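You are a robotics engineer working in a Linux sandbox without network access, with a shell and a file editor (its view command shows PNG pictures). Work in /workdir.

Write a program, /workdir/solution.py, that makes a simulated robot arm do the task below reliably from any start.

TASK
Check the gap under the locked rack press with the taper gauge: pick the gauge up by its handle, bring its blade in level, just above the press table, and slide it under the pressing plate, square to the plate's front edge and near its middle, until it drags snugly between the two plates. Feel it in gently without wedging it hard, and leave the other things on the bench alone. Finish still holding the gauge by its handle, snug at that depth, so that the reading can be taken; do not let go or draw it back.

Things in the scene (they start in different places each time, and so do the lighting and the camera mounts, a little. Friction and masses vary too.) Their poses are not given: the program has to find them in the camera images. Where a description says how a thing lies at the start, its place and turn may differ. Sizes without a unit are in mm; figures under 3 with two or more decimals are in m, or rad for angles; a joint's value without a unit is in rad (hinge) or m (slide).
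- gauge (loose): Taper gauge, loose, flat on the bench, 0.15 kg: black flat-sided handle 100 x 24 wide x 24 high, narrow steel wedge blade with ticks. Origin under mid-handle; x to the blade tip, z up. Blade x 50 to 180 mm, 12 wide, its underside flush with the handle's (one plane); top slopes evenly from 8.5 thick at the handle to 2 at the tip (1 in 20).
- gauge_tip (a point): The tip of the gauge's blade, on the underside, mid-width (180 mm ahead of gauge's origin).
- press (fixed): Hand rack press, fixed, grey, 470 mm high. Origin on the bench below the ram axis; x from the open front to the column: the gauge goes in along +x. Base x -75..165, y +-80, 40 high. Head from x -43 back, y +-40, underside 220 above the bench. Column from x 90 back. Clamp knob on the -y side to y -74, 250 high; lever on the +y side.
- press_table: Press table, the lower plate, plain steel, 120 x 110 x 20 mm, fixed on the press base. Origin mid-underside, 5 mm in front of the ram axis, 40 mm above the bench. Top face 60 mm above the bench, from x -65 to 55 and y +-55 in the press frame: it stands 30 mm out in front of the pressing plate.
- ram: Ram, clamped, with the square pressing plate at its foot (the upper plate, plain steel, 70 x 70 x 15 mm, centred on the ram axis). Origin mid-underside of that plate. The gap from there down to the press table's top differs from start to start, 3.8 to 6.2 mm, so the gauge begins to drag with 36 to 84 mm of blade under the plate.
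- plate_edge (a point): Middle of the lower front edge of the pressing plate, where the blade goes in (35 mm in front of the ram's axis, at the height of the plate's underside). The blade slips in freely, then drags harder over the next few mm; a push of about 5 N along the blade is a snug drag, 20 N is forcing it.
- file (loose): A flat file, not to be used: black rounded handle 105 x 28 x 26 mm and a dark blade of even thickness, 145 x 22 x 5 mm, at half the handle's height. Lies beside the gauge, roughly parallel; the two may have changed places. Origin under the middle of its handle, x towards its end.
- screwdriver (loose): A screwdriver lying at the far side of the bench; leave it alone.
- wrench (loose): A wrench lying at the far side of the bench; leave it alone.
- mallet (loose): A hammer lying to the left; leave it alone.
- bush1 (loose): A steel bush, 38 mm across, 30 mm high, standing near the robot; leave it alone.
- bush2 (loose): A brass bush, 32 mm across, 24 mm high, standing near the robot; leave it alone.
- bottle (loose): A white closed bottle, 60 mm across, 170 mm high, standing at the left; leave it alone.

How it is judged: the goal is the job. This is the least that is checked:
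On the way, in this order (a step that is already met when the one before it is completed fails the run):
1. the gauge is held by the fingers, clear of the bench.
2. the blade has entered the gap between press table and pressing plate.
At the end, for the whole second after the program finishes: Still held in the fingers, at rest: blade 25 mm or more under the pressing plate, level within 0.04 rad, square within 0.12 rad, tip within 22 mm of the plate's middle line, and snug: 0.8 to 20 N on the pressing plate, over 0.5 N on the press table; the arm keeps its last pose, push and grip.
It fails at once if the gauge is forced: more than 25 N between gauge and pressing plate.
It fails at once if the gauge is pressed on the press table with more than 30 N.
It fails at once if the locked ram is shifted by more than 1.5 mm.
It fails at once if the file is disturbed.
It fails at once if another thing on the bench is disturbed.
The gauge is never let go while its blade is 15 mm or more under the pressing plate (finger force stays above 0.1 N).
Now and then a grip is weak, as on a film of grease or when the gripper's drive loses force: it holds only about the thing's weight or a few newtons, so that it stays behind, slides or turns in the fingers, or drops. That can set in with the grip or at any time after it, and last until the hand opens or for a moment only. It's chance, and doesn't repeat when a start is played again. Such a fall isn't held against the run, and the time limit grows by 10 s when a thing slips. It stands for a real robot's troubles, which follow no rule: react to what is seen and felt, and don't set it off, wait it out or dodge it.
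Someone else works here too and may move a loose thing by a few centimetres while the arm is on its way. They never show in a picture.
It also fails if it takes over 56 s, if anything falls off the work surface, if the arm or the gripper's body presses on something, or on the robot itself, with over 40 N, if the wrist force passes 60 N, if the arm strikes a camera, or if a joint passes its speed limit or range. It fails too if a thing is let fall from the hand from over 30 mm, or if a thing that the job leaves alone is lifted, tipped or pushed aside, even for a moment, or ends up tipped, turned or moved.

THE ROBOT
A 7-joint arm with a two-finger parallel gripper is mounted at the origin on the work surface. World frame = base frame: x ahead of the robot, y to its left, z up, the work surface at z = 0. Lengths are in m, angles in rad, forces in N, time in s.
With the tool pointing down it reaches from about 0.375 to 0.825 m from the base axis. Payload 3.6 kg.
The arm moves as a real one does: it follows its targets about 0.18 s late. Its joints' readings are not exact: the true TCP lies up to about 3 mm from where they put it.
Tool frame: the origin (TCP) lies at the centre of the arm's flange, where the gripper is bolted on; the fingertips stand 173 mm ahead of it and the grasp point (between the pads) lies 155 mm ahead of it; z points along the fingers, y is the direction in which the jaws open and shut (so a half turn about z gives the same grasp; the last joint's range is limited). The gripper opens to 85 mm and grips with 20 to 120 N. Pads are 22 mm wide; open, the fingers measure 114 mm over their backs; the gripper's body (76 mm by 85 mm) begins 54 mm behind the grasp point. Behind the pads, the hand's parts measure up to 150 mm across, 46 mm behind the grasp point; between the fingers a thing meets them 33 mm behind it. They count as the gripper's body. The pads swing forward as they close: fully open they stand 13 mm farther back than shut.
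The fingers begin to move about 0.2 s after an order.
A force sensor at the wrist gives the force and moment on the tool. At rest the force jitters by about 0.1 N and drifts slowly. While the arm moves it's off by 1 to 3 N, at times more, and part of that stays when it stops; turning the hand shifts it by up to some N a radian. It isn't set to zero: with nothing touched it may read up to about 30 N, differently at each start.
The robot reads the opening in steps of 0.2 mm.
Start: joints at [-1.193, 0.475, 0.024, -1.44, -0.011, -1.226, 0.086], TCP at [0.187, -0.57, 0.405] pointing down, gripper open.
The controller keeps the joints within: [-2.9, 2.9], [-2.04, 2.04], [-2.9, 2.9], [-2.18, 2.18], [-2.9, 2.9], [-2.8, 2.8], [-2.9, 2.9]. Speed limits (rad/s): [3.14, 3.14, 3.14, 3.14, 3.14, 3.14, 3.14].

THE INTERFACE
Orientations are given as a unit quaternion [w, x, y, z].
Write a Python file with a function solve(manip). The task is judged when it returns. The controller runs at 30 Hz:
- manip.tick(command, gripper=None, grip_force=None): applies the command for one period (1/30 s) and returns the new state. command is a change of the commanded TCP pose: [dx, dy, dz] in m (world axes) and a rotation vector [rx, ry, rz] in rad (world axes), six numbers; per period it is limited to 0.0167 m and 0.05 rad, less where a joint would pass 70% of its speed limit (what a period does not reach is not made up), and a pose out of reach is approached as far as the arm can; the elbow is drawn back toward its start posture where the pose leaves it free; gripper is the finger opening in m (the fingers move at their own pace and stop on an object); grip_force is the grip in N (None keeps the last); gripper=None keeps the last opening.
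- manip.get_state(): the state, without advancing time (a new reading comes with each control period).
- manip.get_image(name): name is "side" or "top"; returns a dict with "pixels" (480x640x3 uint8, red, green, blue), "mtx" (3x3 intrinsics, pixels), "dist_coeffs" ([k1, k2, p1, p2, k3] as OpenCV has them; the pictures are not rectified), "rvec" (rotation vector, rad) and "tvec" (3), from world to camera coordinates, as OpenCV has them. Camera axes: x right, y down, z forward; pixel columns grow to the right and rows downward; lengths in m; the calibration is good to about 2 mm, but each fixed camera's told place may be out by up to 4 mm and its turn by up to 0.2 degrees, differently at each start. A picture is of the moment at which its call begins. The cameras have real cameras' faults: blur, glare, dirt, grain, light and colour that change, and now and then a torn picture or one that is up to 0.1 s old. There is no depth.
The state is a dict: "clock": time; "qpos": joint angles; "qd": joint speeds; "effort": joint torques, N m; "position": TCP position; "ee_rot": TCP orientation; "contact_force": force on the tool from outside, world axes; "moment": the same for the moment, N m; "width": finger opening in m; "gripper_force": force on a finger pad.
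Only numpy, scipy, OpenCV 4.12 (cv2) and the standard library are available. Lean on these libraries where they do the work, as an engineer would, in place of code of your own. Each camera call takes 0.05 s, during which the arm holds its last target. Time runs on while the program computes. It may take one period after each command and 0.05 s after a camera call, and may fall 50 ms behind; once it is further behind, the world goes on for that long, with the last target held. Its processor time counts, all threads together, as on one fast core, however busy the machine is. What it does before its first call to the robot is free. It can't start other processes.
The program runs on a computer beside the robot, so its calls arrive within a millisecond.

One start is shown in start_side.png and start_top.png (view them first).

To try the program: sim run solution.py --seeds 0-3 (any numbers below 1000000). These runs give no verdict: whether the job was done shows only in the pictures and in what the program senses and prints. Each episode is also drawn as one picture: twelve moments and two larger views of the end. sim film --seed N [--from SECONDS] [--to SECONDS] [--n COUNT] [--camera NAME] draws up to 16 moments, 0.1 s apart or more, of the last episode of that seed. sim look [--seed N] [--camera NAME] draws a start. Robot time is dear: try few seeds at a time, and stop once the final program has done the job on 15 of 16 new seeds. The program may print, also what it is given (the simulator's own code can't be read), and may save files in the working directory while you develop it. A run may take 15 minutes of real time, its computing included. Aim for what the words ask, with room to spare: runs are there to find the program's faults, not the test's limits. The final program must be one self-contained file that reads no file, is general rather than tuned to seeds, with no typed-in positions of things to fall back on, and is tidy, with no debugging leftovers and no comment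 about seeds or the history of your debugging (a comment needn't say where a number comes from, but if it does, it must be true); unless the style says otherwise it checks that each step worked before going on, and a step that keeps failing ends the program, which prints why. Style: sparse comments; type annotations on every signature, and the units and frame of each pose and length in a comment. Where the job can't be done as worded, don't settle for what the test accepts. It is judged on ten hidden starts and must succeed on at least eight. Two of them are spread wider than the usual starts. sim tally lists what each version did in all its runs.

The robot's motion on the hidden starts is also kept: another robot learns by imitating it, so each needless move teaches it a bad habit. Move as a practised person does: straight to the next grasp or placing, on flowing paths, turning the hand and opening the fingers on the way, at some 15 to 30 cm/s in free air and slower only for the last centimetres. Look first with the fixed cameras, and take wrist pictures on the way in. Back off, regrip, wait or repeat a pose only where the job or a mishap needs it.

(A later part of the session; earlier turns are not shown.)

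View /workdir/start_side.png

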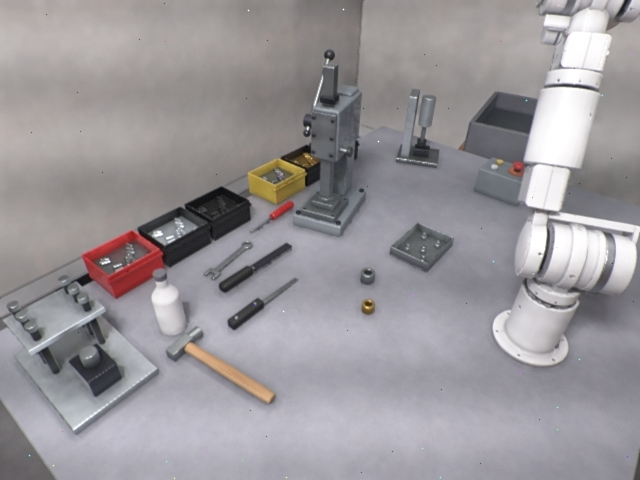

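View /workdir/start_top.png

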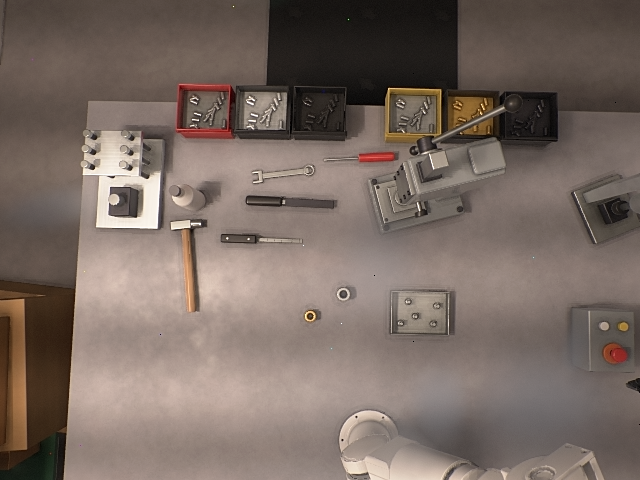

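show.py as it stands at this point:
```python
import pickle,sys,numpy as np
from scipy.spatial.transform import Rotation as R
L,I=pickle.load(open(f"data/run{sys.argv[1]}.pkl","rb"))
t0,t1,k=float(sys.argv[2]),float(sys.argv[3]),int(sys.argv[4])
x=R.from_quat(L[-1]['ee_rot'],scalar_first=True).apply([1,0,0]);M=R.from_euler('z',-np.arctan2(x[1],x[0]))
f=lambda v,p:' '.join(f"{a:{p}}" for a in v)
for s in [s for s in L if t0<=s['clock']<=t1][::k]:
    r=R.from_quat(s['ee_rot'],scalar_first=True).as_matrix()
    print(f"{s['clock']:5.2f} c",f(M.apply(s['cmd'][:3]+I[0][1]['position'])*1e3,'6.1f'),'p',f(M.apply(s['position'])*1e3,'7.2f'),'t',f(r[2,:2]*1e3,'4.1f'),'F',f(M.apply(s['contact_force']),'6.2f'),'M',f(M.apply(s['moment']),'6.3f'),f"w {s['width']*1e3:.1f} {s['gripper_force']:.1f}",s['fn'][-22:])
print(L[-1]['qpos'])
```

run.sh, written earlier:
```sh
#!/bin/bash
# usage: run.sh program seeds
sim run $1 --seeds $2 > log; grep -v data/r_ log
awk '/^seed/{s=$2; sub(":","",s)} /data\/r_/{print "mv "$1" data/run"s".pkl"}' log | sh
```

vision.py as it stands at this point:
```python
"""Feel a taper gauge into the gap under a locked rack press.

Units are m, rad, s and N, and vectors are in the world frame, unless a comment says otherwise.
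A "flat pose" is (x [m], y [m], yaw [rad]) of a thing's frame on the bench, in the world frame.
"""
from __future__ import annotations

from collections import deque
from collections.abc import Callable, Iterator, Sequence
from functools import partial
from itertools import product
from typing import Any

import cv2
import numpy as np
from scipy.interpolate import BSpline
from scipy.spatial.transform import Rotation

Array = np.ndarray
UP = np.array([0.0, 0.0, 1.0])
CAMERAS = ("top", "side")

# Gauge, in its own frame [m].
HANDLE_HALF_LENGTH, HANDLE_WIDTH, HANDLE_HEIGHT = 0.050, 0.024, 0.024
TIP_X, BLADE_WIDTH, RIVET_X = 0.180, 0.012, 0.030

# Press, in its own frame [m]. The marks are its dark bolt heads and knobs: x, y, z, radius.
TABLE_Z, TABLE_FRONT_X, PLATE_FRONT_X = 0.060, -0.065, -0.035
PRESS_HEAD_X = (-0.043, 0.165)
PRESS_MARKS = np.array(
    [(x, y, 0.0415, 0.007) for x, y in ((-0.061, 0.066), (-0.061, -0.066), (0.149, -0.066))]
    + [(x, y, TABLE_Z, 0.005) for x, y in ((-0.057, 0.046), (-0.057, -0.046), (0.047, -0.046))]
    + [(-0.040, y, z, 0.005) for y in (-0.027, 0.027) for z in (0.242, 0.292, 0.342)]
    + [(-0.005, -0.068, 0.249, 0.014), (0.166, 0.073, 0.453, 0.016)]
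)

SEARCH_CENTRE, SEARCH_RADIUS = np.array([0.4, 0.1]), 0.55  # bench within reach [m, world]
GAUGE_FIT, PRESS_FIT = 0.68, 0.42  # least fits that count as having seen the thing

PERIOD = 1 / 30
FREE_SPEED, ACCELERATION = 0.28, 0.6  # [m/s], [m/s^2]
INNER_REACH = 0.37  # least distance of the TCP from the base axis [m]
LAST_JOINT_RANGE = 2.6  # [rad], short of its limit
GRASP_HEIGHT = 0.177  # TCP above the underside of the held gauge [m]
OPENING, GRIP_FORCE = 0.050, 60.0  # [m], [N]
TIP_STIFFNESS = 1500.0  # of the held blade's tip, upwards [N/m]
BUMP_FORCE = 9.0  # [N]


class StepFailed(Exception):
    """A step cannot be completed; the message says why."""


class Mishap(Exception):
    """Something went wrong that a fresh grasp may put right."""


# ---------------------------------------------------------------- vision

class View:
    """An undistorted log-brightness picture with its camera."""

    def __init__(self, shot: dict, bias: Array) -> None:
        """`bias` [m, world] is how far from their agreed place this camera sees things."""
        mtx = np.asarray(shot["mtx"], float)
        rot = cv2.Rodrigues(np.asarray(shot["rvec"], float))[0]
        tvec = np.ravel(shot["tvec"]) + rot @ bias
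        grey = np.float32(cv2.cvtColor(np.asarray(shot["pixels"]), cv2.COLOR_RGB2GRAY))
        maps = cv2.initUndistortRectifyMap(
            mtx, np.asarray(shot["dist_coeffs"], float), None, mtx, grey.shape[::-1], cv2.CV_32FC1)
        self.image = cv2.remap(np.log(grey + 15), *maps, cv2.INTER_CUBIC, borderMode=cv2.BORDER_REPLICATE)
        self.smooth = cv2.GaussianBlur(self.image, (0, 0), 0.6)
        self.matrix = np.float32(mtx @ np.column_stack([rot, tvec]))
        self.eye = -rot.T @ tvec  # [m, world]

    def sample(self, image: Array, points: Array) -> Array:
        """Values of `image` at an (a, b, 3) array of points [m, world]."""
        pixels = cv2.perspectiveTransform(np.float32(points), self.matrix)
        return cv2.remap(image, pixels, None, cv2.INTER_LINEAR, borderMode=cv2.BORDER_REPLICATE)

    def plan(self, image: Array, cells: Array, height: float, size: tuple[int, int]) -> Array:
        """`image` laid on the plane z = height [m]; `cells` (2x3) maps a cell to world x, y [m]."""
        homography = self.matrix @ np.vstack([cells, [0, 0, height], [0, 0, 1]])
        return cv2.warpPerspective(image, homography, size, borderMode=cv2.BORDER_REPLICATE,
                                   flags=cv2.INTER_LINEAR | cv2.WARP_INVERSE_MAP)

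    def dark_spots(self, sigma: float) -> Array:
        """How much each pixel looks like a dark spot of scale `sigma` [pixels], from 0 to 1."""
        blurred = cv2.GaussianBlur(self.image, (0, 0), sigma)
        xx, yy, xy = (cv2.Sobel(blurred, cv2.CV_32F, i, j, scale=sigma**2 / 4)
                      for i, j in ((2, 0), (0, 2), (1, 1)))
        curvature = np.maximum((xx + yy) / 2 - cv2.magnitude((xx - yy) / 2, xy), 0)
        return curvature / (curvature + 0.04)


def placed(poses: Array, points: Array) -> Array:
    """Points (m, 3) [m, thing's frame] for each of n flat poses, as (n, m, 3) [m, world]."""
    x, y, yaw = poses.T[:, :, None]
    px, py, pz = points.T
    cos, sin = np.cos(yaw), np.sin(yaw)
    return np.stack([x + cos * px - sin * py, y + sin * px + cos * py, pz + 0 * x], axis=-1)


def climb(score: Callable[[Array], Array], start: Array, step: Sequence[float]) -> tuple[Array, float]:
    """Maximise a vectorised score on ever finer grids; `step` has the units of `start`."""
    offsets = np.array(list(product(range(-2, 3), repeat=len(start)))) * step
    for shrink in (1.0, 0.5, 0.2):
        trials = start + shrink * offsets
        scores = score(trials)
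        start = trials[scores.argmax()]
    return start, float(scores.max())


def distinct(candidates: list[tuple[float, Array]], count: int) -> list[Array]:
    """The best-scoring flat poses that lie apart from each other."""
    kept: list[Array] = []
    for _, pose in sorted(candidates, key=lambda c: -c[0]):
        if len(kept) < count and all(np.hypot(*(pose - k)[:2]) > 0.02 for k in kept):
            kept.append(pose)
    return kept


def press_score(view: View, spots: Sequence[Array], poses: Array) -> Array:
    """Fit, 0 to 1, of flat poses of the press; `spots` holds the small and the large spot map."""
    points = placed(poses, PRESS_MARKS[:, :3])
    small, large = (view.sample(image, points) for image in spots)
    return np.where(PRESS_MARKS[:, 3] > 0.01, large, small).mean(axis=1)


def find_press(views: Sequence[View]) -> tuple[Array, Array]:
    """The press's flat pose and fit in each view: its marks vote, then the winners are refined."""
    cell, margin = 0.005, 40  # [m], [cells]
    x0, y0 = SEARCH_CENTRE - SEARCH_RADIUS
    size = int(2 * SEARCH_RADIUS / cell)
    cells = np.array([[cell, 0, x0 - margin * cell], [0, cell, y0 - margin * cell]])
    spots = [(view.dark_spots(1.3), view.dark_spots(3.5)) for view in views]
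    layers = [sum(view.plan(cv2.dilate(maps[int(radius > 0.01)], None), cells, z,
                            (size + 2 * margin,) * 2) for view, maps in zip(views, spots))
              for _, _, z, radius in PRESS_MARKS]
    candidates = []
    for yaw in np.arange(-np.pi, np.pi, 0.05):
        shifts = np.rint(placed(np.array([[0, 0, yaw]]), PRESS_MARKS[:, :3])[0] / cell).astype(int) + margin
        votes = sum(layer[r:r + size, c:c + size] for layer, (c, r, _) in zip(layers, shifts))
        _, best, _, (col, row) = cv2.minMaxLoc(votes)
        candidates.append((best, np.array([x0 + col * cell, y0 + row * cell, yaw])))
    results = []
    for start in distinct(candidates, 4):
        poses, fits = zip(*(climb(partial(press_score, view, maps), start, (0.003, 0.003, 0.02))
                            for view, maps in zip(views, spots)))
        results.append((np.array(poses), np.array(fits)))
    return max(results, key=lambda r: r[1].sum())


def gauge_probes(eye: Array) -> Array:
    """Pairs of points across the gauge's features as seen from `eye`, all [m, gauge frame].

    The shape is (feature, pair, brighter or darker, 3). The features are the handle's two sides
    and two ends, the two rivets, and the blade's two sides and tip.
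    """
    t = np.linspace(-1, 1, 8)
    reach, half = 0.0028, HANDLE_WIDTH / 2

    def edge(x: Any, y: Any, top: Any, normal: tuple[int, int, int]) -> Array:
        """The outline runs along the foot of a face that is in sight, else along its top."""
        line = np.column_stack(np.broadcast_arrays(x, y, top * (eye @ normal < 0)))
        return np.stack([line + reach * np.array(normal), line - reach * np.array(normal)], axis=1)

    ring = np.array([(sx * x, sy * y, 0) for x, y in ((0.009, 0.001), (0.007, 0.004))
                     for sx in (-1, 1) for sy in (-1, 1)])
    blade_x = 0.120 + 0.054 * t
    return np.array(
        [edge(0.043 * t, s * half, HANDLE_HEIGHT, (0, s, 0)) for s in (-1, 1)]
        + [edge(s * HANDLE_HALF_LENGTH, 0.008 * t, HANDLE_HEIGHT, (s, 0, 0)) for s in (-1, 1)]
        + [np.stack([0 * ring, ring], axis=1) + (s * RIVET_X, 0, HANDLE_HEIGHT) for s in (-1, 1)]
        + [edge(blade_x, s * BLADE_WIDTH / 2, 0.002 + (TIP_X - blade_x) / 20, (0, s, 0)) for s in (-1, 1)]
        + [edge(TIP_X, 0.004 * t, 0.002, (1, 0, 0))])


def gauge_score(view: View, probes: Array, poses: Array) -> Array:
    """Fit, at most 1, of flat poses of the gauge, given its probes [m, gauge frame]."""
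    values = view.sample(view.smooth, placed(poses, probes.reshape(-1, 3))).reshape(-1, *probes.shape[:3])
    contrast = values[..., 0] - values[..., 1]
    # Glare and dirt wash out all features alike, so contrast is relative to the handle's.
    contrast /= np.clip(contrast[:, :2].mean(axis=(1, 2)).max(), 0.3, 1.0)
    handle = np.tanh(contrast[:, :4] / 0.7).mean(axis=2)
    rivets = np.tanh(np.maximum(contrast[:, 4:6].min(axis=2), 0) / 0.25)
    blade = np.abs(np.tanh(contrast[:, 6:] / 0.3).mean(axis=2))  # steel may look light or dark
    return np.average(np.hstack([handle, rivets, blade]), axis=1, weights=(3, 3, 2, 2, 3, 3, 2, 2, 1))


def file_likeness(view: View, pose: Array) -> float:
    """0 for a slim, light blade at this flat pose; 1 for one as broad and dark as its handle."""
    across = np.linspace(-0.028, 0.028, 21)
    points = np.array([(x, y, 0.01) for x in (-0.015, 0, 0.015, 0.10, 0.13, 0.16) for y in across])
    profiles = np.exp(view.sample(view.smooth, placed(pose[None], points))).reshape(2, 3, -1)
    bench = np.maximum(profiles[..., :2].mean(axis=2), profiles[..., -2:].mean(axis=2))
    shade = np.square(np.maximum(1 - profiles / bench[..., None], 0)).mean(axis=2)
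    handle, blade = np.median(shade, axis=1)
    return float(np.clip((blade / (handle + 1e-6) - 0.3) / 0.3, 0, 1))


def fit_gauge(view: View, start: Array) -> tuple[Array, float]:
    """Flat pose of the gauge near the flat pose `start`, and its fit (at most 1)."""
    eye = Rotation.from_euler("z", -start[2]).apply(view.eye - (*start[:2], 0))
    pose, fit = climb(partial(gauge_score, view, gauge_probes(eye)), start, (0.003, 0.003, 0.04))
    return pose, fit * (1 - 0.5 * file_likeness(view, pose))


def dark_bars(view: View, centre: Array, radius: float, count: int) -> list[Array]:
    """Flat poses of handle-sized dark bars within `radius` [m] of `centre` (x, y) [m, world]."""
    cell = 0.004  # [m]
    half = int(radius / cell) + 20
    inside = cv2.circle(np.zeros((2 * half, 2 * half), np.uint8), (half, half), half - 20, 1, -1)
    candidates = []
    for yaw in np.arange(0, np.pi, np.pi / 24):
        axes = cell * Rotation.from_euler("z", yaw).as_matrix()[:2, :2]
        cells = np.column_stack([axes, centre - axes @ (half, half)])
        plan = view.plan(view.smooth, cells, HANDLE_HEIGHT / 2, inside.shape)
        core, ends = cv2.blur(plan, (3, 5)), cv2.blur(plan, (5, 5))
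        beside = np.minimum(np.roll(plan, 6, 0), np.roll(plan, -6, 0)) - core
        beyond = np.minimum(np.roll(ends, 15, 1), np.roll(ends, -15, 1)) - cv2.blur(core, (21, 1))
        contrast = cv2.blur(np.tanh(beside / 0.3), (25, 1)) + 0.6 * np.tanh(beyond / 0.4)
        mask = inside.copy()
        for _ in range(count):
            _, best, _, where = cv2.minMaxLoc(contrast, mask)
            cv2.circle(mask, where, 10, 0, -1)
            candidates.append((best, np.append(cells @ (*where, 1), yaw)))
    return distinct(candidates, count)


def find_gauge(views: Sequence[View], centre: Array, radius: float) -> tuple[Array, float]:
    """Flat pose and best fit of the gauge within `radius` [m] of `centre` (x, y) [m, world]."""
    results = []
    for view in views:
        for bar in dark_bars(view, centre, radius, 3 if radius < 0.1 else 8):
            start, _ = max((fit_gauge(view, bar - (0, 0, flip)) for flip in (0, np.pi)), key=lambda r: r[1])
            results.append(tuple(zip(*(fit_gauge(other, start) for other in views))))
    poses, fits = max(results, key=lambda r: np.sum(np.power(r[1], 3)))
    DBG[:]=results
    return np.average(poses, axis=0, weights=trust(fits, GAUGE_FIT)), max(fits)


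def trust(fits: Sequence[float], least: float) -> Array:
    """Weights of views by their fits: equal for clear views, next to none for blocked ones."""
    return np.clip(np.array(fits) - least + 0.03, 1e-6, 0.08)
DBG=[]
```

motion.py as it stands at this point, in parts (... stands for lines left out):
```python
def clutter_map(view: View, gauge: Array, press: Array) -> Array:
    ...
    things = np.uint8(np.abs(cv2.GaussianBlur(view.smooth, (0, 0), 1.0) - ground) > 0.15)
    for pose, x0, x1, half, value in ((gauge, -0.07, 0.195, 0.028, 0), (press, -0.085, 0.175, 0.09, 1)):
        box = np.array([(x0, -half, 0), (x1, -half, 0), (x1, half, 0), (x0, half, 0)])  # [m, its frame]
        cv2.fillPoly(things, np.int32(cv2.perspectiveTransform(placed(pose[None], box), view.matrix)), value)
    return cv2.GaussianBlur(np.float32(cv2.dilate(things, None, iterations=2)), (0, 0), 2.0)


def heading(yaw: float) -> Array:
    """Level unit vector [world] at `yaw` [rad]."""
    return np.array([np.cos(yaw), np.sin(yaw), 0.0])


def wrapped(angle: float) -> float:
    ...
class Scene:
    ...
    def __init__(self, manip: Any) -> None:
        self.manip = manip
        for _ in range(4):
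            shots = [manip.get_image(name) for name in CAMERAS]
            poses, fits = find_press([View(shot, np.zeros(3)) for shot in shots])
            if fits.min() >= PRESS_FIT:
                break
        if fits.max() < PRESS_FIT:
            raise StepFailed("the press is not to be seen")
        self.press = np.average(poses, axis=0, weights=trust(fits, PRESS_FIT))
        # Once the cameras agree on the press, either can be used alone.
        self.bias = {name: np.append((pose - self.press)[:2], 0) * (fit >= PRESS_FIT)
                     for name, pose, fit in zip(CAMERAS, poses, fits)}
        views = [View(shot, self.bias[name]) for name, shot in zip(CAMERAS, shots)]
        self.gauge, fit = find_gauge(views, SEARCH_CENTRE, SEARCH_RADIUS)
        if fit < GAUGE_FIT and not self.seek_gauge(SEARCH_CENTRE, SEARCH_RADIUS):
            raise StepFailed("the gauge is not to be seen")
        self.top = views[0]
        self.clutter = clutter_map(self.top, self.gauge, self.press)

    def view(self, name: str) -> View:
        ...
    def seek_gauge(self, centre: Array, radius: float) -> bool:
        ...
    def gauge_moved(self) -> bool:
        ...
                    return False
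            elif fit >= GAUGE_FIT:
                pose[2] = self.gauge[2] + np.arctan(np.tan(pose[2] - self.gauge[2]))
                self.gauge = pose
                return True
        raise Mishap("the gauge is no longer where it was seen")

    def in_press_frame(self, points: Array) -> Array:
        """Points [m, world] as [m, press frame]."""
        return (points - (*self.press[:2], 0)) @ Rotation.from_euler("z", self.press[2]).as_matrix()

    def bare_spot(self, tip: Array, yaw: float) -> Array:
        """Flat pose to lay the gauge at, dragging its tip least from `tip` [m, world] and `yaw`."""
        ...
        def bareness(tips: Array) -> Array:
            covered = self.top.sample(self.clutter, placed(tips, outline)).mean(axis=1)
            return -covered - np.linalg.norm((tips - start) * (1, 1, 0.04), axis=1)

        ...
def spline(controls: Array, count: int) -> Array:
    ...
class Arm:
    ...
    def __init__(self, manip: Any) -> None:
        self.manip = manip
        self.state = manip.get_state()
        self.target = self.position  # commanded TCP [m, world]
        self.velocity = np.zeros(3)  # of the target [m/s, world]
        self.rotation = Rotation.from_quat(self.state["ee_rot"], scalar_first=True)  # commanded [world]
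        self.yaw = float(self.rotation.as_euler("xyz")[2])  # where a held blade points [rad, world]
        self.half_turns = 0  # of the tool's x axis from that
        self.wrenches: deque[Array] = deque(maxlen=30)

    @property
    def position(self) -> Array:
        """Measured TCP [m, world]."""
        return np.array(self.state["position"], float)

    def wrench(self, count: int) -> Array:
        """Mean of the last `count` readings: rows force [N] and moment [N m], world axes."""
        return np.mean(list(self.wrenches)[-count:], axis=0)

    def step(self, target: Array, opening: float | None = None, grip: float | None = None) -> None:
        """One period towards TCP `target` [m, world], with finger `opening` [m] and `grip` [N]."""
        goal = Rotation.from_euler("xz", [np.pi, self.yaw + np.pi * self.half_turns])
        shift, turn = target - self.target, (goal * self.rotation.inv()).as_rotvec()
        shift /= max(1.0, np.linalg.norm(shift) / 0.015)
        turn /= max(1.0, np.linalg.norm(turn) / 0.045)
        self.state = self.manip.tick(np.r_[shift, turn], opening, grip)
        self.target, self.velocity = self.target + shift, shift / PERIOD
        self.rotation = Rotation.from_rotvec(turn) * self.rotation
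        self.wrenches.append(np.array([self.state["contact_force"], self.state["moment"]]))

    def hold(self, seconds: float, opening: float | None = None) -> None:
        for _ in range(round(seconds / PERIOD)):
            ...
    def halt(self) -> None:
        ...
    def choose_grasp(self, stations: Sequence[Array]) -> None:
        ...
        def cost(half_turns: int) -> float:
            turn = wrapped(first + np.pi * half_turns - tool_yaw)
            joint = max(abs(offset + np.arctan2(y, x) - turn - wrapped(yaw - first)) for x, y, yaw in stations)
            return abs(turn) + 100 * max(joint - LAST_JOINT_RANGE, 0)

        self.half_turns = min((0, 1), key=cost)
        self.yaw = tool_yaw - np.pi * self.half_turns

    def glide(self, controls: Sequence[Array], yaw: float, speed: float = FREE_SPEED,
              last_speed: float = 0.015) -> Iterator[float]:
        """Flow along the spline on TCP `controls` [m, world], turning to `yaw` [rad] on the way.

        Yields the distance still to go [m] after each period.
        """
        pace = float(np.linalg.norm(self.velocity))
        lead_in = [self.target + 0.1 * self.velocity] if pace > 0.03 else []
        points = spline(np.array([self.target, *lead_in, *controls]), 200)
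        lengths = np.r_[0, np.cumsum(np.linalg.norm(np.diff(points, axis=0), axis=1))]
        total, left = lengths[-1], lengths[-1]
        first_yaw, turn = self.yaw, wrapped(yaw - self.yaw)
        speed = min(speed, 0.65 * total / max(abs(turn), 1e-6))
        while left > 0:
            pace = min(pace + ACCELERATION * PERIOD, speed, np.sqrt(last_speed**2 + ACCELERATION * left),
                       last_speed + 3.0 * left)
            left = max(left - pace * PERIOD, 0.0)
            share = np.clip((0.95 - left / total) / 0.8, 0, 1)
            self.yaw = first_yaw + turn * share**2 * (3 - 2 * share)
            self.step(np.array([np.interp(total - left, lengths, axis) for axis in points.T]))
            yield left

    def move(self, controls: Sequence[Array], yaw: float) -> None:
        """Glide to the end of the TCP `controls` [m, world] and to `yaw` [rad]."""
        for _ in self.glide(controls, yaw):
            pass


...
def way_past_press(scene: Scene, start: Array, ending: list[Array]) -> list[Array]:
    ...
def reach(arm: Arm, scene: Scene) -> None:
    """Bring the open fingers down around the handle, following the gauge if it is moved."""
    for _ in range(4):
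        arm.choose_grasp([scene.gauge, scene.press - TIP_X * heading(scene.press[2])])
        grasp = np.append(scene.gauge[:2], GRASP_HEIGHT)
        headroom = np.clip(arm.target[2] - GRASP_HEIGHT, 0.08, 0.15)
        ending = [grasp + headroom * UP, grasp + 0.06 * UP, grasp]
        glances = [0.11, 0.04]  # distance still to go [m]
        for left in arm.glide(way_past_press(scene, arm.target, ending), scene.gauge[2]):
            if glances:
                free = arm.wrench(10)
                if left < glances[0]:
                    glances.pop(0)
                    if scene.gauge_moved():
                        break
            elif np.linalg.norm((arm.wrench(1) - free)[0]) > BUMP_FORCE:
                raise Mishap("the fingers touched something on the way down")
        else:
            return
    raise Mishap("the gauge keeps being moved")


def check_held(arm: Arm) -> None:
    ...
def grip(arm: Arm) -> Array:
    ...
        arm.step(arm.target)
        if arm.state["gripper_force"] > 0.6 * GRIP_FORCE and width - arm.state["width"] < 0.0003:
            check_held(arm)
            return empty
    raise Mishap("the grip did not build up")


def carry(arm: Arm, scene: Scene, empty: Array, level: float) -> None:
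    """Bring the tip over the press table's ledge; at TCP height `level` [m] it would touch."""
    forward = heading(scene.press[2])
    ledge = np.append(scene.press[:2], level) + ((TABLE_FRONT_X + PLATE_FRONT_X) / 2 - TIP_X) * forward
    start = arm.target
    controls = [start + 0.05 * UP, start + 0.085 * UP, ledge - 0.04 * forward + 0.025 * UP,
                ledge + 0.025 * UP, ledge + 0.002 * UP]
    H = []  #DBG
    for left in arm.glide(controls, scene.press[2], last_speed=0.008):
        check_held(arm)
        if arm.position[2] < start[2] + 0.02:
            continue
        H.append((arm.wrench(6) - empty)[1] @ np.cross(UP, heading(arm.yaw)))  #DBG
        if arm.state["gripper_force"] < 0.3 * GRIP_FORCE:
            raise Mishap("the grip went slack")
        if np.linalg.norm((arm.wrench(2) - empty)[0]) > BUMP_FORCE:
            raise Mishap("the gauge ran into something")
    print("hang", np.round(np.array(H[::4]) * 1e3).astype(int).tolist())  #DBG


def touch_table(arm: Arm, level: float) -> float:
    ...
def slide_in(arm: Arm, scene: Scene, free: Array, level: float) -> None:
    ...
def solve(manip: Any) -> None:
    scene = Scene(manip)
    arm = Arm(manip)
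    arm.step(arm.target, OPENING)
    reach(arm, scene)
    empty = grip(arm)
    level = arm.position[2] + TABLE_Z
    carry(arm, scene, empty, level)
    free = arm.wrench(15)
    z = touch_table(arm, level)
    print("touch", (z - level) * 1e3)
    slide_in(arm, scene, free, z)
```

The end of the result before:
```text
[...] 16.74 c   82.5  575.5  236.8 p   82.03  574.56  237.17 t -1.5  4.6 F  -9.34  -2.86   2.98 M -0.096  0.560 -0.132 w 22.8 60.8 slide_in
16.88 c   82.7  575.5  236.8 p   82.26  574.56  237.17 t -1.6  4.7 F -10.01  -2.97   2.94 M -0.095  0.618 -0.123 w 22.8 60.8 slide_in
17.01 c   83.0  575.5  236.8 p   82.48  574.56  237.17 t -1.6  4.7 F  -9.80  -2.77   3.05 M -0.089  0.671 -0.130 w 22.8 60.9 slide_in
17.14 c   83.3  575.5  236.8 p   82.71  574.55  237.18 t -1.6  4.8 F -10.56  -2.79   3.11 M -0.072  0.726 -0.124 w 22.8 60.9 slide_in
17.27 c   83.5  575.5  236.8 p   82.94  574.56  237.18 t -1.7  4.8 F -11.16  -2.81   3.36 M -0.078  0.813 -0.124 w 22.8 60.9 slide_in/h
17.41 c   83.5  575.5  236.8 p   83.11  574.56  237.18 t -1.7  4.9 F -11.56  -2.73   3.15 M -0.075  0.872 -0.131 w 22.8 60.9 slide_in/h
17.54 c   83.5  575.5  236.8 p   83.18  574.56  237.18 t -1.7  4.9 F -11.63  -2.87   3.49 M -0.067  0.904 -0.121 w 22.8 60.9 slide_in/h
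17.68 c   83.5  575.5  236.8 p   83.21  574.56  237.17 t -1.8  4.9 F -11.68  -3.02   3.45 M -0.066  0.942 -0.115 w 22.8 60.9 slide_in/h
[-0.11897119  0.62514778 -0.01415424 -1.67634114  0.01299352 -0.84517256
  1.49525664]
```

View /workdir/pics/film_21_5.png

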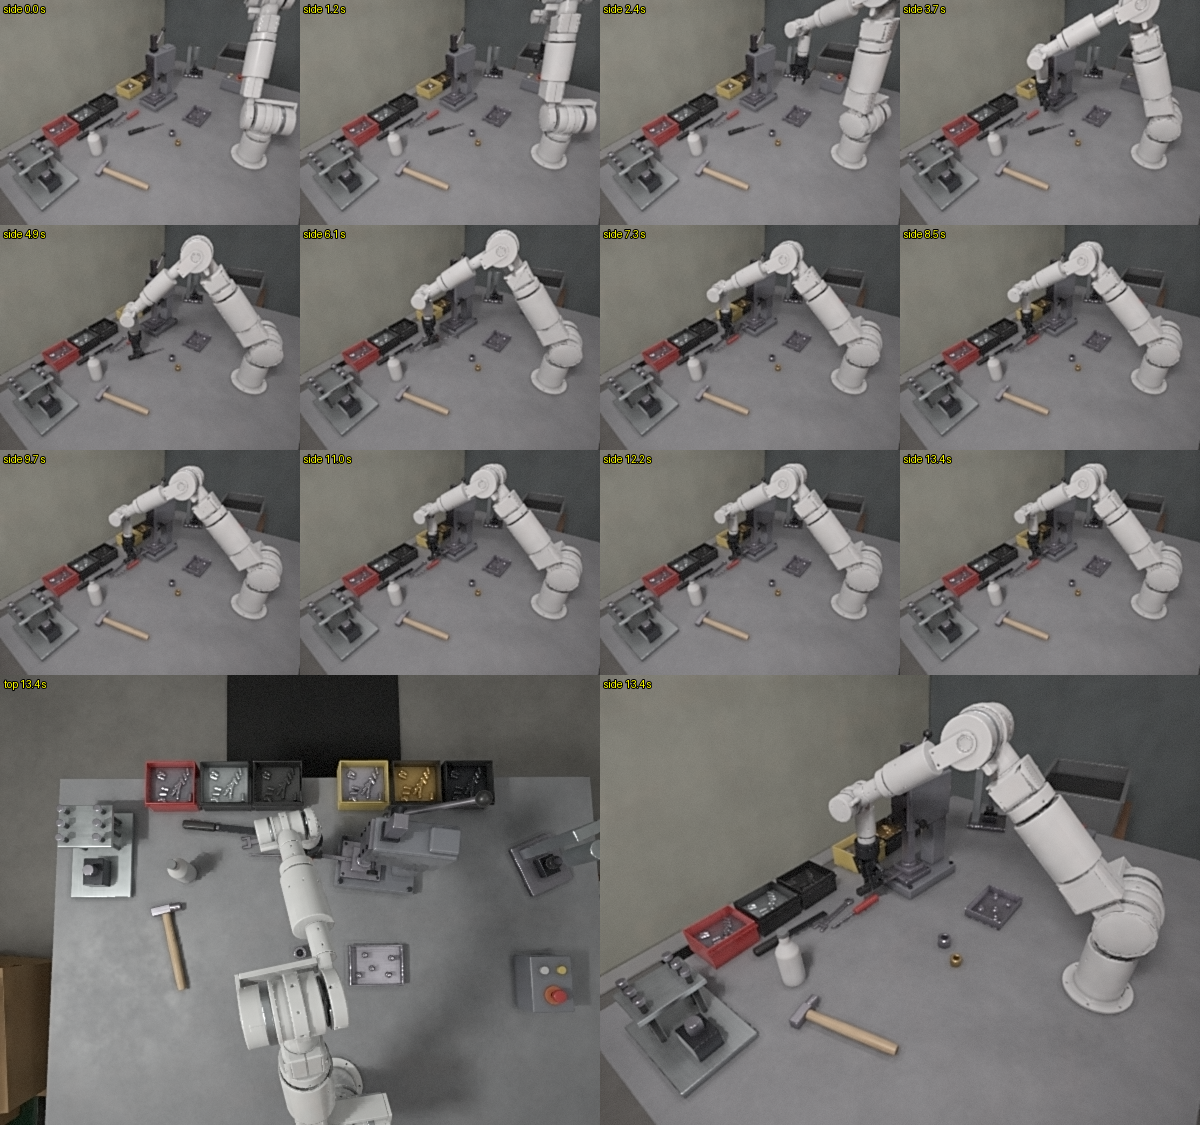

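```bash
cd /workdir; ls; python3 show.py 5 5.5 5.9 1 | cut -c1-135; cat > reg.py <<'E'
import pickle,numpy as np
from scipy.spatial.transform import Rotation as R
for sd in range(1,7):
    L,I=pickle.load(open(f"data/run{sd}.pkl","rb"))
    t=np.array([s['clock'] for s in L]);Ro=R.from_quat([s['ee_rot'] for s in L],scalar_first=True)
    P=np.array([s['position'] for s in L])+Ro.apply([0,0,.1]);M=np.array([s['moment'] for s in L]);F=np.array([s['contact_force'] for s in L])
    g=[i for i,s in enumerate(L) if s['fn']=='grip'];M0=M[g[3:9]].mean(0);F0=F[g[3:9]].mean(0)
    c=[i for i,s in enumerate(L) if s['fn'].startswith('carry')][12:]
    k=3;w=np.convolve(np.ones(k),np.ones(k))/k/k;rows=[]
    for i in c:
        x=Ro[i-k].apply([1,0,0]);y=np.cross([0,0,1],x);a=(P[i]-2*P[i-k]+P[i-2*k])/(k/30)**2
        rows.append([(w@M[i-2*k+1:i]-M0)@y,a@x,(w@F[i-2*k+1:i]-F0)[2],a[2],(w@F[i-2*k+1:i]-F0)@x])
    r=np.array(rows)
    if sd==5:r=r[:-10]
    co=np.polyfit(r[:,1],r[:,0],1);h=r[:,0]-.08*r[:,1]
    print(sd,co.round(3),'Fz',np.polyfit(r[:,3],r[:,2],1).round(2),(h[::2]*1e3).round().astype(int).tolist())
    print('   min grip',min(s['gripper_force'] for s in L[g[-1]:]).round(1) if 0 else round(min(s['gripper_force'] for s in L[g[-1]:]),1), 'closing',[(round(L[i]['width']*1e3),round(L[i]['gripper_force'])) for i in g[7:]])
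E
python3 reg.py; python3 show.py 2 3.3 4.5 3 | cut -c1-60; python3 show.py 3 3.2 4.9 3 | cut -c1-60
```

```text
a.png
b.png
ba.py
data
dev.py
exp.py
grab.py
k.py
log
logtail.py
m_side.png
m_top.png
mont.py
motion.py
pics
run.sh
shots.py
show.py
start_side.png
start_top.png
tv.py
vision.py
z.py
 5.51 c -282.6  540.1  186.9 p -282.19  538.54  177.35 t  0.0  6.0 F   6.39   2.62  -2.68 M  0.122 -0.393 -0.271 w 22.8 61.8 carry/glid
 5.54 c -282.6  540.1  190.9 p -282.40  538.77  177.62 t -0.7  5.8 F   5.67   3.26  -2.99 M  0.179 -0.319 -0.265 w 22.8 61.8 carry/glid
 5.58 c -282.6  540.2  195.6 p -282.42  538.72  178.16 t  0.6  7.0 F   5.90   3.03  -3.79 M  0.132 -0.357 -0.256 w 22.8 61.8 carry/glid
 5.61 c -282.6  540.2  200.9 p -282.29  538.49  179.53 t  2.2  8.4 F   6.17   2.11  -4.48 M  0.083 -0.372 -0.262 w 23.0 56.0 carry/glid
 5.64 c -282.6  540.4  206.9 p -282.21  538.44  182.01 t  3.0  9.0 F   6.07   1.71  -3.67 M  0.090 -0.367 -0.258 w 23.1 42.1 carry/glid
 5.67 c -282.5  540.7  213.6 p -282.23  538.57  185.49 t  3.1  8.9 F   6.54   2.44  -4.07 M  0.105 -0.372 -0.259 w 23.1 39.5 carry/glid
 5.71 c -282.5  541.3  220.9 p -282.30  538.78  189.78 t  2.7  8.4 F   6.31   2.45  -2.64 M  0.126 -0.392 -0.280 w 23.1 38.7 carry/glid
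 5.74 c -282.3  542.5  228.8 p -282.39  539.04  194.79 t  2.1  7.7 F   5.03   2.13  -3.42 M  0.097 -0.311 -0.249 w 22.6 64.7 carry/glid
 5.78 c -282.1  544.9  237.1 p -282.42  539.31  200.49 t  2.0  6.9 F   5.40   2.09  -2.75 M  0.084 -0.337 -0.263 w 22.6 64.7 carry/glid
 5.81 c -281.6  549.8  245.0 p -282.56  539.69  206.71 t  2.2  6.2 F   6.69   2.22  -2.05 M  0.100 -0.396 -0.267 w 22.6 64.7 carry/glid
 5.84 c -280.8  557.0  250.8 p -282.99  540.22  213.36 t  2.6  6.3 F   6.26   2.14  -2.18 M  0.107 -0.374 -0.258 w 22.6 64.7 carry/glid
 5.88 c -279.9  565.5  254.4 p -283.72  541.02  220.34 t  4.0  8.2 F   6.00   0.97  -2.16 M  0.032 -0.285 -0.253 w 22.6 64.8 carry/glid
[ 0.13298439  0.79285035  0.08347586 -1.32769695 -0.06368151 -1.02638238
  1.93310047]
1 [0.108 0.05 ] Fz [-1.11 -2.04] [56, 55, 56, 73, 77, 70, 56, 54, 53, 49, 45, 48, 50, 46, 47, 48, 41, 26, 27, 48, 49, 49, 49, 52]
   min grip 61.1 closing [(42, 0), (37, 0), (32, 0), (27, 1), (23, 62), (23, 62)]
2 [0.099 0.055] Fz [-1.03 -1.31] [44, 43, 46, 54, 54, 54, 54, 58, 64, 66, 52, 1, 44, 53, 42, 63, 67, 67, 69, 72, 72]
   min grip 61.3 closing [(42, 0), (37, 0), (32, 0), (27, 0), (23, 62), (23, 64)]
3 [0.098 0.045] Fz [-0.93 -1.7 ] [44, 46, 56, 75, 65, 58, 54, 50, 50, 45, 43, 44, 42, 43, 41, 41, 44, 46, 44, 42, 35, 42, 38, 33, 33, 38, 45, 43, 40, 42, 40, 40]
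   min grip 60.8 closing [(42, 0), (37, 0), (32, 0), (27, 1), (23, 62), (23, 62)]
4 [0.091 0.043] Fz [-0.65 -1.65] [43, 44, 39, 41, 67, 58, 45, 41, 39, 34, 38, 37, 38, 37, 38, 87, 63, 30, 29, 30, 35, 38, 40, 41, 47]
   min grip 60.2 closing [(42, 0), (37, 0), (32, 2), (27, 1), (23, 61), (23, 62)]
5 [ 0.142 -0.002] Fz [-0.67 -1.51] [-2, 9, 13, 21, 8, 2, -8, 5, 9, -1, 5, 6, 6, -17, -87, -55, -9, 7]
   min grip 38.7 closing [(42, 0), (37, 0), (32, 0), (27, 0), (23, 63), (23, 62)]
6 [0.098 0.039] Fz [-0.97 -1.19] [39, 33, 32, 56, 61, 47, 44, 45, 39, 35, 38, 47, 48, 35, 8, 11, 35, 33, 35, 40, 42, 44, 44, 44, 42, 39]
   min grip 60.5 closing [(42, 0), (37, 0), (32, 0), (27, 2), (23, 61), (23, 63)]
 3.32 c -231.8  491.7  356.5 p -189.56  471.03  375.23 t -0.
 3.42 c -254.6  502.0  344.0 p -214.40  480.39  366.68 t -0.
 3.52 c -275.4  512.3  328.3 p -238.24  490.27  356.02 t -0.
 3.62 c -292.9  521.3  308.5 p -260.98  500.19  342.62 t -1.
 3.72 c -305.2  527.6  284.9 p -281.64  509.76  325.68 t -4.
 3.92 c -313.1  542.2  268.8 p -306.79  522.60  289.88 t -3.
 4.02 c -311.6  550.2  249.4 p -312.42  529.98  278.34 t -0.
 4.12 c -311.5  550.9  229.6 p -314.33  539.92  264.55 t -4.
 4.22 c -311.4  551.1  213.9 p -313.50  545.43  246.45 t -4.
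 4.37 c -311.4  551.1  202.6 p -310.81  551.08  224.48 t -5.
 4.47 c -311.4  551.1  194.3 p -309.21  551.96  212.90 t -3.
[ 0.04540053  0.70725741  0.03948057 -1.50706864 -0.02610447
  1.89561207]
 3.20 c  -99.2  442.3  366.4 p  -55.63  421.28  377.89 t  0.
 3.30 c -124.6  452.4  360.2 p  -80.92  431.37  372.92 t  0.
 3.40 c -149.8  462.4  353.3 p -105.59  441.48  367.37 t  1.
 3.50 c -174.8  472.4  345.5 p -129.52  451.77  361.13 t  1.
 3.60 c -199.4  482.1  336.4 p -153.72  462.12  354.08 t  1.
 3.70 c -223.4  491.7  325.8 p -178.19  472.34  346.02 t  1.
 3.80 c -246.4  500.8  312.6 p -202.51  482.27  336.59 t  1.
 3.90 c -267.0  508.9  295.6 p -226.25  491.78  325.18 t  0.
 4.05 c -284.3  515.2  275.3 p -258.75  504.26  302.57 t -0.
 4.20 c -308.8  513.8  267.9 p -283.79  509.79  282.84 t -0.
 4.30 c -322.1  509.3  252.5 p -298.08  511.26  274.79 t -0.
 4.40 c -323.7  508.7  232.2 p -310.63  510.60  264.39 t -1.
 4.50 c -324.1  508.5  215.9 p -321.49  508.11  248.01 t -2.
 4.65 c -324.2  508.5  204.0 p -327.28  506.94  225.77 t -4.
 4.75 c -324.2  508.5  195.3 p -326.06  507.48  214.04 t -2.
 4.85 c -324.2  508.5  189.0 p -325.03  507.90  203.68 t -0.
[ 0.01935637  0.55319399 -0.0448441  -1.82019961  0.03793837
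  1.48729572]
```

```bash
cd /workdir; python3 - <<'E'
s=open('vision.py').read()+open('motion.py').read()
def rep(a,b):
    global s
    assert s.count(a)==1,(a,s.count(a)); s=s.replace(a,b)
rep("    DBG[:]=results\n","");rep("DBG=[]\n","\n")
rep('''def heading(yaw''','''def tilt_fits(view: View, background: Array, hands: Array, tilts: Array) -> Array:
    """Fit, 0 to 1, of the held blade at each tilt [rad, tip down], against the bare `background`.

    `hands` are recent (x, y, z [m, world], yaw [rad]) of the TCP, as the picture may be old.
    """
    change = view.smooth - background
    x, y = (grid.ravel() for grid in np.meshgrid(np.linspace(0.075, 0.172, 20), (-0.013, 0, 0.013)))
    cos, sin = np.cos(tilts)[:, None], np.sin(tilts)[:, None]
    blade = np.stack([x * cos, y + 0 * cos, 0.003 - GRASP_HEIGHT - x * sin], axis=-1)  # [m, from the TCP]
    fits = []
    for (*place, height, yaw), error in product(hands, np.linspace(-0.008, 0.008, 7)):
        points = placed(np.array([[*place, yaw]]), blade.reshape(-1, 3)) + (height + error) * UP
        right, middle, left = np.split(view.sample(change, points.reshape(blade.shape)), 3, axis=1)
        ridge = np.median([middle - right, middle - left, 0 * middle], axis=0)
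        fits.append(np.abs(np.tanh(ridge / 0.08).mean(axis=1)))
    return np.max(fits, axis=0)


def heading(yaw''')
rep("        self.top = views[0]\n","        self.top, self.side = views\n")
rep('''    def in_press_frame(''','''    def gauge_tilted(self, hands: Array) -> bool:
        """Whether the held gauge is seen tipped; `hands` are recent TCP (x, y, z [m, world], yaw)."""
        tilts = np.arange(-0.35, 0.6, 0.015)  # [rad]
        for _ in range(2):
            fits = tilt_fits(self.view("side"), self.side.smooth, hands, tilts)
            print("tilt", tilts[fits.argmax()].round(2), fits.max().round(2), fits[np.abs(tilts) < 0.03].max().round(2))  #DBG
            if fits.max() < max(0.5, fits[np.abs(tilts) < 0.03].max() + 0.1):
                return False
        return True

    def in_press_frame(''')
rep("return -covered - np","return -4 * covered - np")
rep('''        self.wrenches: deque[Array] = deque(maxlen=30)
''','''        self.wrenches: deque[Array] = deque(maxlen=30)
        self.trail: deque[Array] = deque(maxlen=7)  # measured (x, y, z [m, world], yaw [rad])
''')
rep('''self.state["moment"]]))
''','''self.state["moment"]]))
        tool_yaw = Rotation.from_quat(self.state["ee_rot"], scalar_first=True).as_euler("xyz")[2]
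        self.trail.append(np.append(self.position, tool_yaw - np.pi * self.half_turns))
''')
rep('''    def step(self, target''','''    def load(self, free: Array, count: int) -> tuple[float, float, float]:
        """Beyond the wrench `free`: force back along the blade and up [N], moment tip down [N m]."""
        force, moment = self.wrench(count) - free
        yaw = self.trail[-1][3]
        return -force @ heading(yaw), force[2], moment @ heading(yaw + np.pi / 2)

    def bumped(self, free: Array) -> bool:
        return bool(np.linalg.norm((self.wrench(1) - free)[0]) > BUMP_FORCE)

    def step(self, target''')
a=s.index("    def glide(");b=s.index("    def move(")
s=s[:a]+'''    def glide(self, controls: Sequence[Array], yaw: float, last_speed: float = 0.02) -> Iterator[float]:
        """Flow along the spline on TCP `controls` [m, world], turning to `yaw` [rad] on the way.

        Arrives at `last_speed` [m/s]. Yields the distance still to go [m] after each period.
        """
        pace = float(np.linalg.norm(self.velocity))
        lead_in = [self.target + 0.1 * self.velocity] if pace > 0.03 else []
        points = spline(np.array([self.target, *lead_in, *controls]), 200)
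        along = np.r_[0, np.cumsum(np.linalg.norm(np.diff(points, axis=0), axis=1) + 1e-9)]
        total, done = along[-1], 0.0
        first_yaw, turn = self.yaw, wrapped(yaw - self.yaw)
        turning = (min(0.03, 0.25 * total), 0.85 * total)  # stretch of the path [m]
        bend = np.linalg.norm(np.gradient(np.gradient(points, along, axis=0), along, axis=0), axis=1)
        limit = np.sqrt(1.5 * ACCELERATION / (bend + 1e-6)).clip(0.04, FREE_SPEED)
        limit = np.minimum(limit, 0.8 * np.ptp(turning) / max(abs(turn), 1e-6))
        limit = np.minimum(limit, last_speed + 3.0 * (total - along))
        braking = np.minimum.accumulate((limit**2 + ACCELERATION * along)[::-1])[::-1]
        limit = np.sqrt(braking - ACCELERATION * along)
        while done < total:
            pace = min(pace + ACCELERATION * PERIOD, np.interp(done, along, limit))
            done = min(done + pace * PERIOD, total)
            share = np.interp(done, turning, (0, 1))
            self.yaw = first_yaw + turn * share**2 * (3 - 2 * share)
            self.step(np.array([np.interp(done, along, axis) for axis in points.T]))
            yield total - done

'''+s[b:]
rep("self.glide(controls, yaw):","self.glide(controls, yaw, last_speed=0.05):")
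rep('''            pass

''','''            pass
        self.hold(0.1)

''')
rep('''        glances = [0.11, 0.04]  # distance still to go [m]
''','''        glances = [0.12, 0.055] if arm.target[2] > GRASP_HEIGHT + 0.16 else [0.055]  # still to go [m]
''')
rep("elif np.linalg.norm((arm.wrench(1) - free)[0]) > BUMP_FORCE:","elif arm.bumped(free):")
rep('''moved."""
    for _ in range(4):''','''moved."""
    arm.step(arm.target, OPENING)
    free = arm.wrench(10)
    for _ in range(4):''')
rep("0.050, 60.0","0.050, 50.0")
rep('''BUMP_FORCE = 9.0  # [N]
''','''HAND_UNBALANCE = 0.1  # mass of hand and gauge times their depth below the TCP [kg m]
BUMP_FORCE = 9.0  # [N]
SNUG_PUSH = 3.8  # [N]; the lagging arm adds a little after it is told to stop
''')
s=s[:s.index("def carry(")]+'''def carry(arm: Arm, scene: Scene, empty: Array, level: float) -> Array:
    """Bring the tip just over the press table, which it touches at TCP height `level` [m, world].

    Returns the wrench with the gauge hanging free there.
    """
    forward = heading(scene.press[2])
    ledge = np.append(scene.press[:2], level) + ((TABLE_FRONT_X + PLATE_FRONT_X) / 2 - TIP_X) * forward
    start = arm.target
    controls = [start + 0.05 * UP, start + 0.09 * UP, ledge - 0.04 * forward + 0.025 * UP,
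                ledge + 0.025 * UP, ledge + 0.001 * UP]
    free, glances, last_glance = empty, 0, -np.inf
    usual_hang, usual_grip = 0.0, arm.state["gripper_force"]
    for left in arm.glide(controls, scene.press[2], last_speed=0.008):
        check_held(arm)
        if arm.position[2] < start[2] + 0.035:
            continue
        if arm.bumped(empty):
            raise Mishap("the gauge ran into something")
        if left < 0.012:
            if tip_load(arm, free) > 1.2:
                raise Mishap("the tip met the press table early")
            continue
        free = arm.wrench(8)
        # The blade's weight is too slight to judge a slip by; a change in it only prompts a glance.
        trail = np.array(arm.trail)
        surge = (trail[6] - 2 * trail[3] + trail[0])[:3] @ heading(trail[3, 3]) / (3 * PERIOD) ** 2
        hang = arm.load(empty, 6)[2] - HAND_UNBALANCE * surge
        odd = hang < usual_hang - 0.035 or abs(arm.state["gripper_force"] - usual_grip) > 5
        due = glances == 0 or (glances == 1 and left < 0.09)
        if (due or odd) and arm.state["clock"] > last_glance + 0.25:
            print(f"  t {arm.state['clock']:.2f} due {due} hang {hang:.3f}", end=" ")  #DBG
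            if scene.gauge_tilted(trail[-4:]):
                raise Mishap("the gauge has tipped in the fingers")
            glances, last_glance = glances + due, arm.state["clock"]
            usual_hang, usual_grip = min(hang, 0.05), arm.state["gripper_force"]
    return arm.wrench(10)


def tip_load(arm: Arm, free: Array) -> float:
    """Upward force on the blade's tip [N], read from the moment, which is steadier than the force."""
    return -arm.load(free, 2)[2] / TIP_X


def touch_table(arm: Arm, free: Array, level: float) -> float:
    """Feel for the press table near TCP height `level`; returns the height found [m, world]."""
    while tip_load(arm, free) < 0.55:
        if arm.target[2] < level - 0.005:
            raise Mishap("the tip does not bear on the press table")
        arm.step(arm.target - 0.005 * PERIOD * UP)
        check_held(arm)
    found = float(arm.position[2] + tip_load(arm, free) / TIP_STIFFNESS)
    print("touch", round((found - level) * 1e3, 2))  #DBG
    if abs(found - level) > 0.0025:
        raise Mishap("the blade is not level")
    return found


def blade_depth(arm: Arm, scene: Scene) -> float:
    """Length of blade under the pressing plate [m, along the press's x axis]."""
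    return float(scene.in_press_frame(arm.position)[0] + TIP_X - PLATE_FRONT_X)


def slide_in(arm: Arm, scene: Scene, free: Array, level: float) -> None:
    """Slide the blade along the table, at TCP height about `level` [m, world], until it drags snugly."""
    forward = heading(scene.press[2])
    height, loose_depth = level - 0.0003, blade_depth(arm, scene)
    for _ in range(round(15 / PERIOD)):
        check_held(arm)
        depth = blade_depth(arm, scene)
        push, lift, _ = arm.load(free, 3)
        pinch = push - 0.6 * abs(lift)  # without the drag of rubbing on one plate only
        if push > SNUG_PUSH and depth < 0.025:
            raise Mishap("the blade is blocked short of any snug depth")
        if pinch > SNUG_PUSH or push > 2 * SNUG_PUSH:
            arm.hold(0.4)
            check_held(arm)
            if arm.load(free, 5)[0] > SNUG_PUSH - 0.5:
                return
            continue
        if pinch < 0.6 or depth < 0.025:
            loose_depth = depth
        if depth > min(loose_depth + 0.012, 0.105):
            break
        speed = np.interp(depth, (0.002, 0.008, 0.018, 0.026), (0.022, 0.04, 0.04, 0.02))
        speed = np.interp(pinch, (0.5, 1.8), (speed, 0.003))
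        height = np.clip(height + 0.0003 * (lift - 0.2) * PERIOD, level - 0.002, level + 0.0015)
        arm.step(np.append((arm.target + speed * PERIOD * forward)[:2], height))
    unwedge(arm, free)
    raise Mishap("the drag does not build up, so the handle must be sliding in the fingers")


def unwedge(arm: Arm, free: Array) -> None:
    """Draw the blade loose; if it stays put, keep hold rather than slide off the handle."""
    wedged = arm.target
    arm.move([wedged - 0.02 * heading(arm.yaw)], arm.yaw)
    push, lift, _ = arm.load(free, 5)
    if -push - 0.6 * abs(lift) > 1.0:
        for _ in range(round(1.5 / PERIOD)):
            if arm.load(free, 2)[0] < SNUG_PUSH:
                arm.step(arm.target + 0.01 * PERIOD * heading(arm.yaw))
        raise StepFailed("the grip is too weak to push the gauge snug or to draw it out")


def has_gauge(arm: Arm) -> bool:
    return bool(BLADE_WIDTH / 2 < arm.state["width"] < 1.5 * HANDLE_WIDTH)


def lay_down(arm: Arm, scene: Scene) -> None:
    """Lower the held gauge onto bare bench, which levels it again."""
    controls = [arm.target]
    x, y, _ = scene.in_press_frame(arm.target + TIP_X * heading(arm.yaw))
    if x > -0.11 and abs(y) < 0.10:  # the tip is at the press
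        controls = [arm.target - (x + 0.11) * heading(scene.press[2])] * 2
    spot = scene.gauge
    if np.linalg.norm(arm.target[:2] - spot[:2]) > 0.04 or x > -0.08:
        spot = scene.bare_spot(controls[0] + TIP_X * heading(arm.yaw), arm.yaw)
    print("lay", spot.round(3))  #DBG
    free = arm.wrench(5)
    controls += [np.append(spot[:2], z) for z in (arm.target[2], min(arm.target[2], GRASP_HEIGHT + 0.015))]
    for _ in arm.glide(controls, spot[2]):
        if not has_gauge(arm) or arm.load(free, 1)[1] > BUMP_FORCE:
            break
    while arm.target[2] > GRASP_HEIGHT and has_gauge(arm) and arm.load(free, 1)[1] < BUMP_FORCE:
        arm.step(arm.target - 0.02 * PERIOD * UP)
    arm.halt()
    if has_gauge(arm) and arm.position[2] > GRASP_HEIGHT + 0.028:
        raise StepFailed("something is in the way of laying the gauge down")


def start_afresh(arm: Arm, scene: Scene) -> None:
    """After a mishap: get the gauge onto the bench, clear the view and find it again."""
    arm.halt()
    if has_gauge(arm) and arm.position[2] > GRASP_HEIGHT + 0.004:
        lay_down(arm, scene)
    arm.hold(0.4, OPENING)
    arm.move([np.append(arm.target[:2], max(GRASP_HEIGHT + 0.11, arm.target[2] + 0.02))], arm.yaw)
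    if scene.seek_gauge(arm.target[:2], 0.2):
        return
    aside = (INNER_REACH + 0.02) * heading(np.arctan2(scene.press[1], scene.press[0]) + 0.4) + 0.4 * UP
    arm.move([np.append(arm.target[:2], aside[2]), aside], scene.press[2])
    if not scene.seek_gauge(SEARCH_CENTRE, SEARCH_RADIUS):
        raise StepFailed("the gauge is not to be seen lying flat on the bench")


def gauge_the_gap(arm: Arm, scene: Scene) -> None:
    reach(arm, scene)
    empty = grip(arm)
    level = arm.position[2] + TABLE_Z  # TCP height with the blade on the press table [m, world]
    free = carry(arm, scene, empty, level)
    slide_in(arm, scene, free, touch_table(arm, free, level))
    print(f"Snug at about {blade_depth(arm, scene) * 1000:.0f} mm, pushing {arm.load(free, 5)[0]:.1f} N.")
    print("lift", round(arm.load(free, 5)[1], 2))  #DBG


def solve(manip: Any) -> None:
    try:
        scene = Scene(manip)
        arm = Arm(manip)
        for attempt in range(ATTEMPTS):
            if attempt:
                start_afresh(arm, scene)
            try:
                gauge_the_gap(arm, scene)
                return
            except Mishap as mishap:
                print(f"Mishap at {arm.state['clock']:.1f} s: {mishap}.")
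        arm.halt()
        raise StepFailed(f"{ATTEMPTS} attempts went wrong")
    except StepFailed as failure:
        print(f"Giving up: {failure}.")
'''
rep("PERIOD = 1 / 30\n","ATTEMPTS = 5\nPERIOD = 1 / 30  # [s]\n")
open('work.py','w').write(s)
E
cat work.py logtail.py > dev.py; ./run.sh dev.py 7-12
```

```text
seed 7: ran (13.52 s, 0.21 s of it while the program computed)
  peaks (forces smoothed over 0.04 s; joint_speed as a share of its limit): {'wrist_N': 7.98, 'joint_speed': 0.22}
  printed:
    room 0.249 0.403
    glance side [ -1.   2. -12.] 0.88
    glance side [-1.000e+00  2.000e+00  3.084e+03] 0.78
      t 6.24 due True hang 0.016 tilt -0.06 0.88 0.88
      t 7.16 due True hang 0.004 tilt -0.02 0.99 0.99
      t 7.64 due False hang -0.042 tilt 0.03 0.76 0.76
    touch 0.22
    Snug at about 51 mm, pushing 7.7 N.
    lift -1.04
seed 8: ran (20.32 s, 0.22 s of it while the program computed)
  peaks (forces smoothed over 0.04 s; joint_speed as a share of its limit): {'wrist_N': 9.95, 'joint_speed': 0.42}; upsets: ['gauge was moved 16 mm at 4.1 s']
  printed:
    room 0.164 0.374
    glance side [  8.  13. -10.] 0.83
    glance side [0. 0. 0.] 0.84
      t 11.58 due True hang 0.032 tilt 0.06 0.87 0.84
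      t 12.23 due False hang -0.003 tilt 0.01 0.97 0.97
      t 12.52 due True hang 0.034 tilt -0.06 0.63 0.61
      t 12.80 due False hang -0.021 tilt 0.33 0.69 0.64
    touch -0.64
    Snug at about 79 mm, pushing 8.5 N.
    lift 3.26
seed 9: ran (14.32 s, 0.23 s of it while the program computed)
  peaks (forces smoothed over 0.04 s; joint_speed as a share of its limit): {'wrist_N': 9.67, 'joint_speed': 0.28}; upsets: ['gauge was moved 22 mm at 3.7 s']
  printed:
    room 0.181 0.454
    glance side [-20. -13.   2.] 0.9
    glance side [0. 0. 0.] 0.86
      t 6.26 due True hang 0.034 tilt 0.12 0.55 0.45
      t 6.61 due True hang 0.015 tilt 0.4 0.33 0.16
    touch -0.06
    Snug at about 77 mm, pushing 8.7 N.
    lift 3.51
seed 10: ran (14.26 s, 0.23 s of it while the program computed)
  peaks (forces smoothed over 0.04 s; joint_speed as a share of its limit): {'wrist_N': 9.93, 'joint_speed': 0.3}
  printed:
    room 0.302 0.372
    glance side [ 1. -3.  0.] 0.92
    glance side [ 1. -3.  0.] 0.89
      t 5.92 due True hang 0.060 tilt 0.07 1.0 1.0
      t 7.14 due True hang 0.071 tilt 0.06 0.39 0.36
    touch 0.21
    Snug at about 65 mm, pushing 9.6 N.
    lift 0.65
seed 11: ran (12.72 s, 0.24 s of it while the program computed)
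  peaks (forces smoothed over 0.04 s; joint_speed as a share of its limit): {'wrist_N': 8.87, 'joint_speed': 0.22}
  printed:
    room 0.237 0.374
    glance side [-1.  2. -8.] 0.77
    glance side [-1.000e+00  2.000e+00  3.102e+03] 0.7
      t 5.74 due True hang 0.037 tilt 0.6 0.58 0.4
    tilt 0.22 0.53 0.51
      t 6.61 due True hang 0.026 tilt -0.0 0.7 0.7
    touch -0.1
    Snug at about 45 mm, pushing 8.6 N.
    lift -0.46
seed 12: ran (20.42 s, 0.32 s of it while the program computed)
  peaks (forces smoothed over 0.04 s; joint_speed as a share of its limit): {'wrist_N': 9.03, 'joint_speed': 0.23}
  printed:
    room 0.214 0.422
    glance side [-4.  1.  8.] 0.88
    glance side [-4.  2.  8.] 0.44
    glance top [ 2. -4. 19.] 0.69
      t 5.79 due True hang 0.036 tilt 0.19 0.75 0.43
    tilt -0.08 0.76 0.68
      t 6.26 due True hang 0.041 tilt 0.09 0.82 0.69
    tilt 0.06 0.79 0.74
    Mishap at 7.3 s: the tip met the press table early.
    lay [ 0.664  0.172 -1.8  ]
    seek [ 0.664  0.174 -1.802] 0.88
    glance side [-4.  2.  9.] 0.89
      t 13.85 due True hang 0.058 tilt 0.04 0.46 0.46
      t 14.13 due True hang 0.057 tilt 0.07 0.56 0.55
    touch 0.3
    Snug at about 52 mm, pushing 8.5 N.
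    lift -0.93
seed 7 drawn, picture: /workdir/pics/film_27_7.png
seed 8 drawn, picture: /workdir/pics/film_27_8.png
seed 9 drawn, picture: /workdir/pics/film_27_9.png
seed 10 drawn, picture: /workdir/pics/film_27_10.png
seed 11 drawn, picture: /workdir/pics/film_27_11.png
seed 12 drawn, picture: /workdir/pics/film_27_12.png
6 run
```

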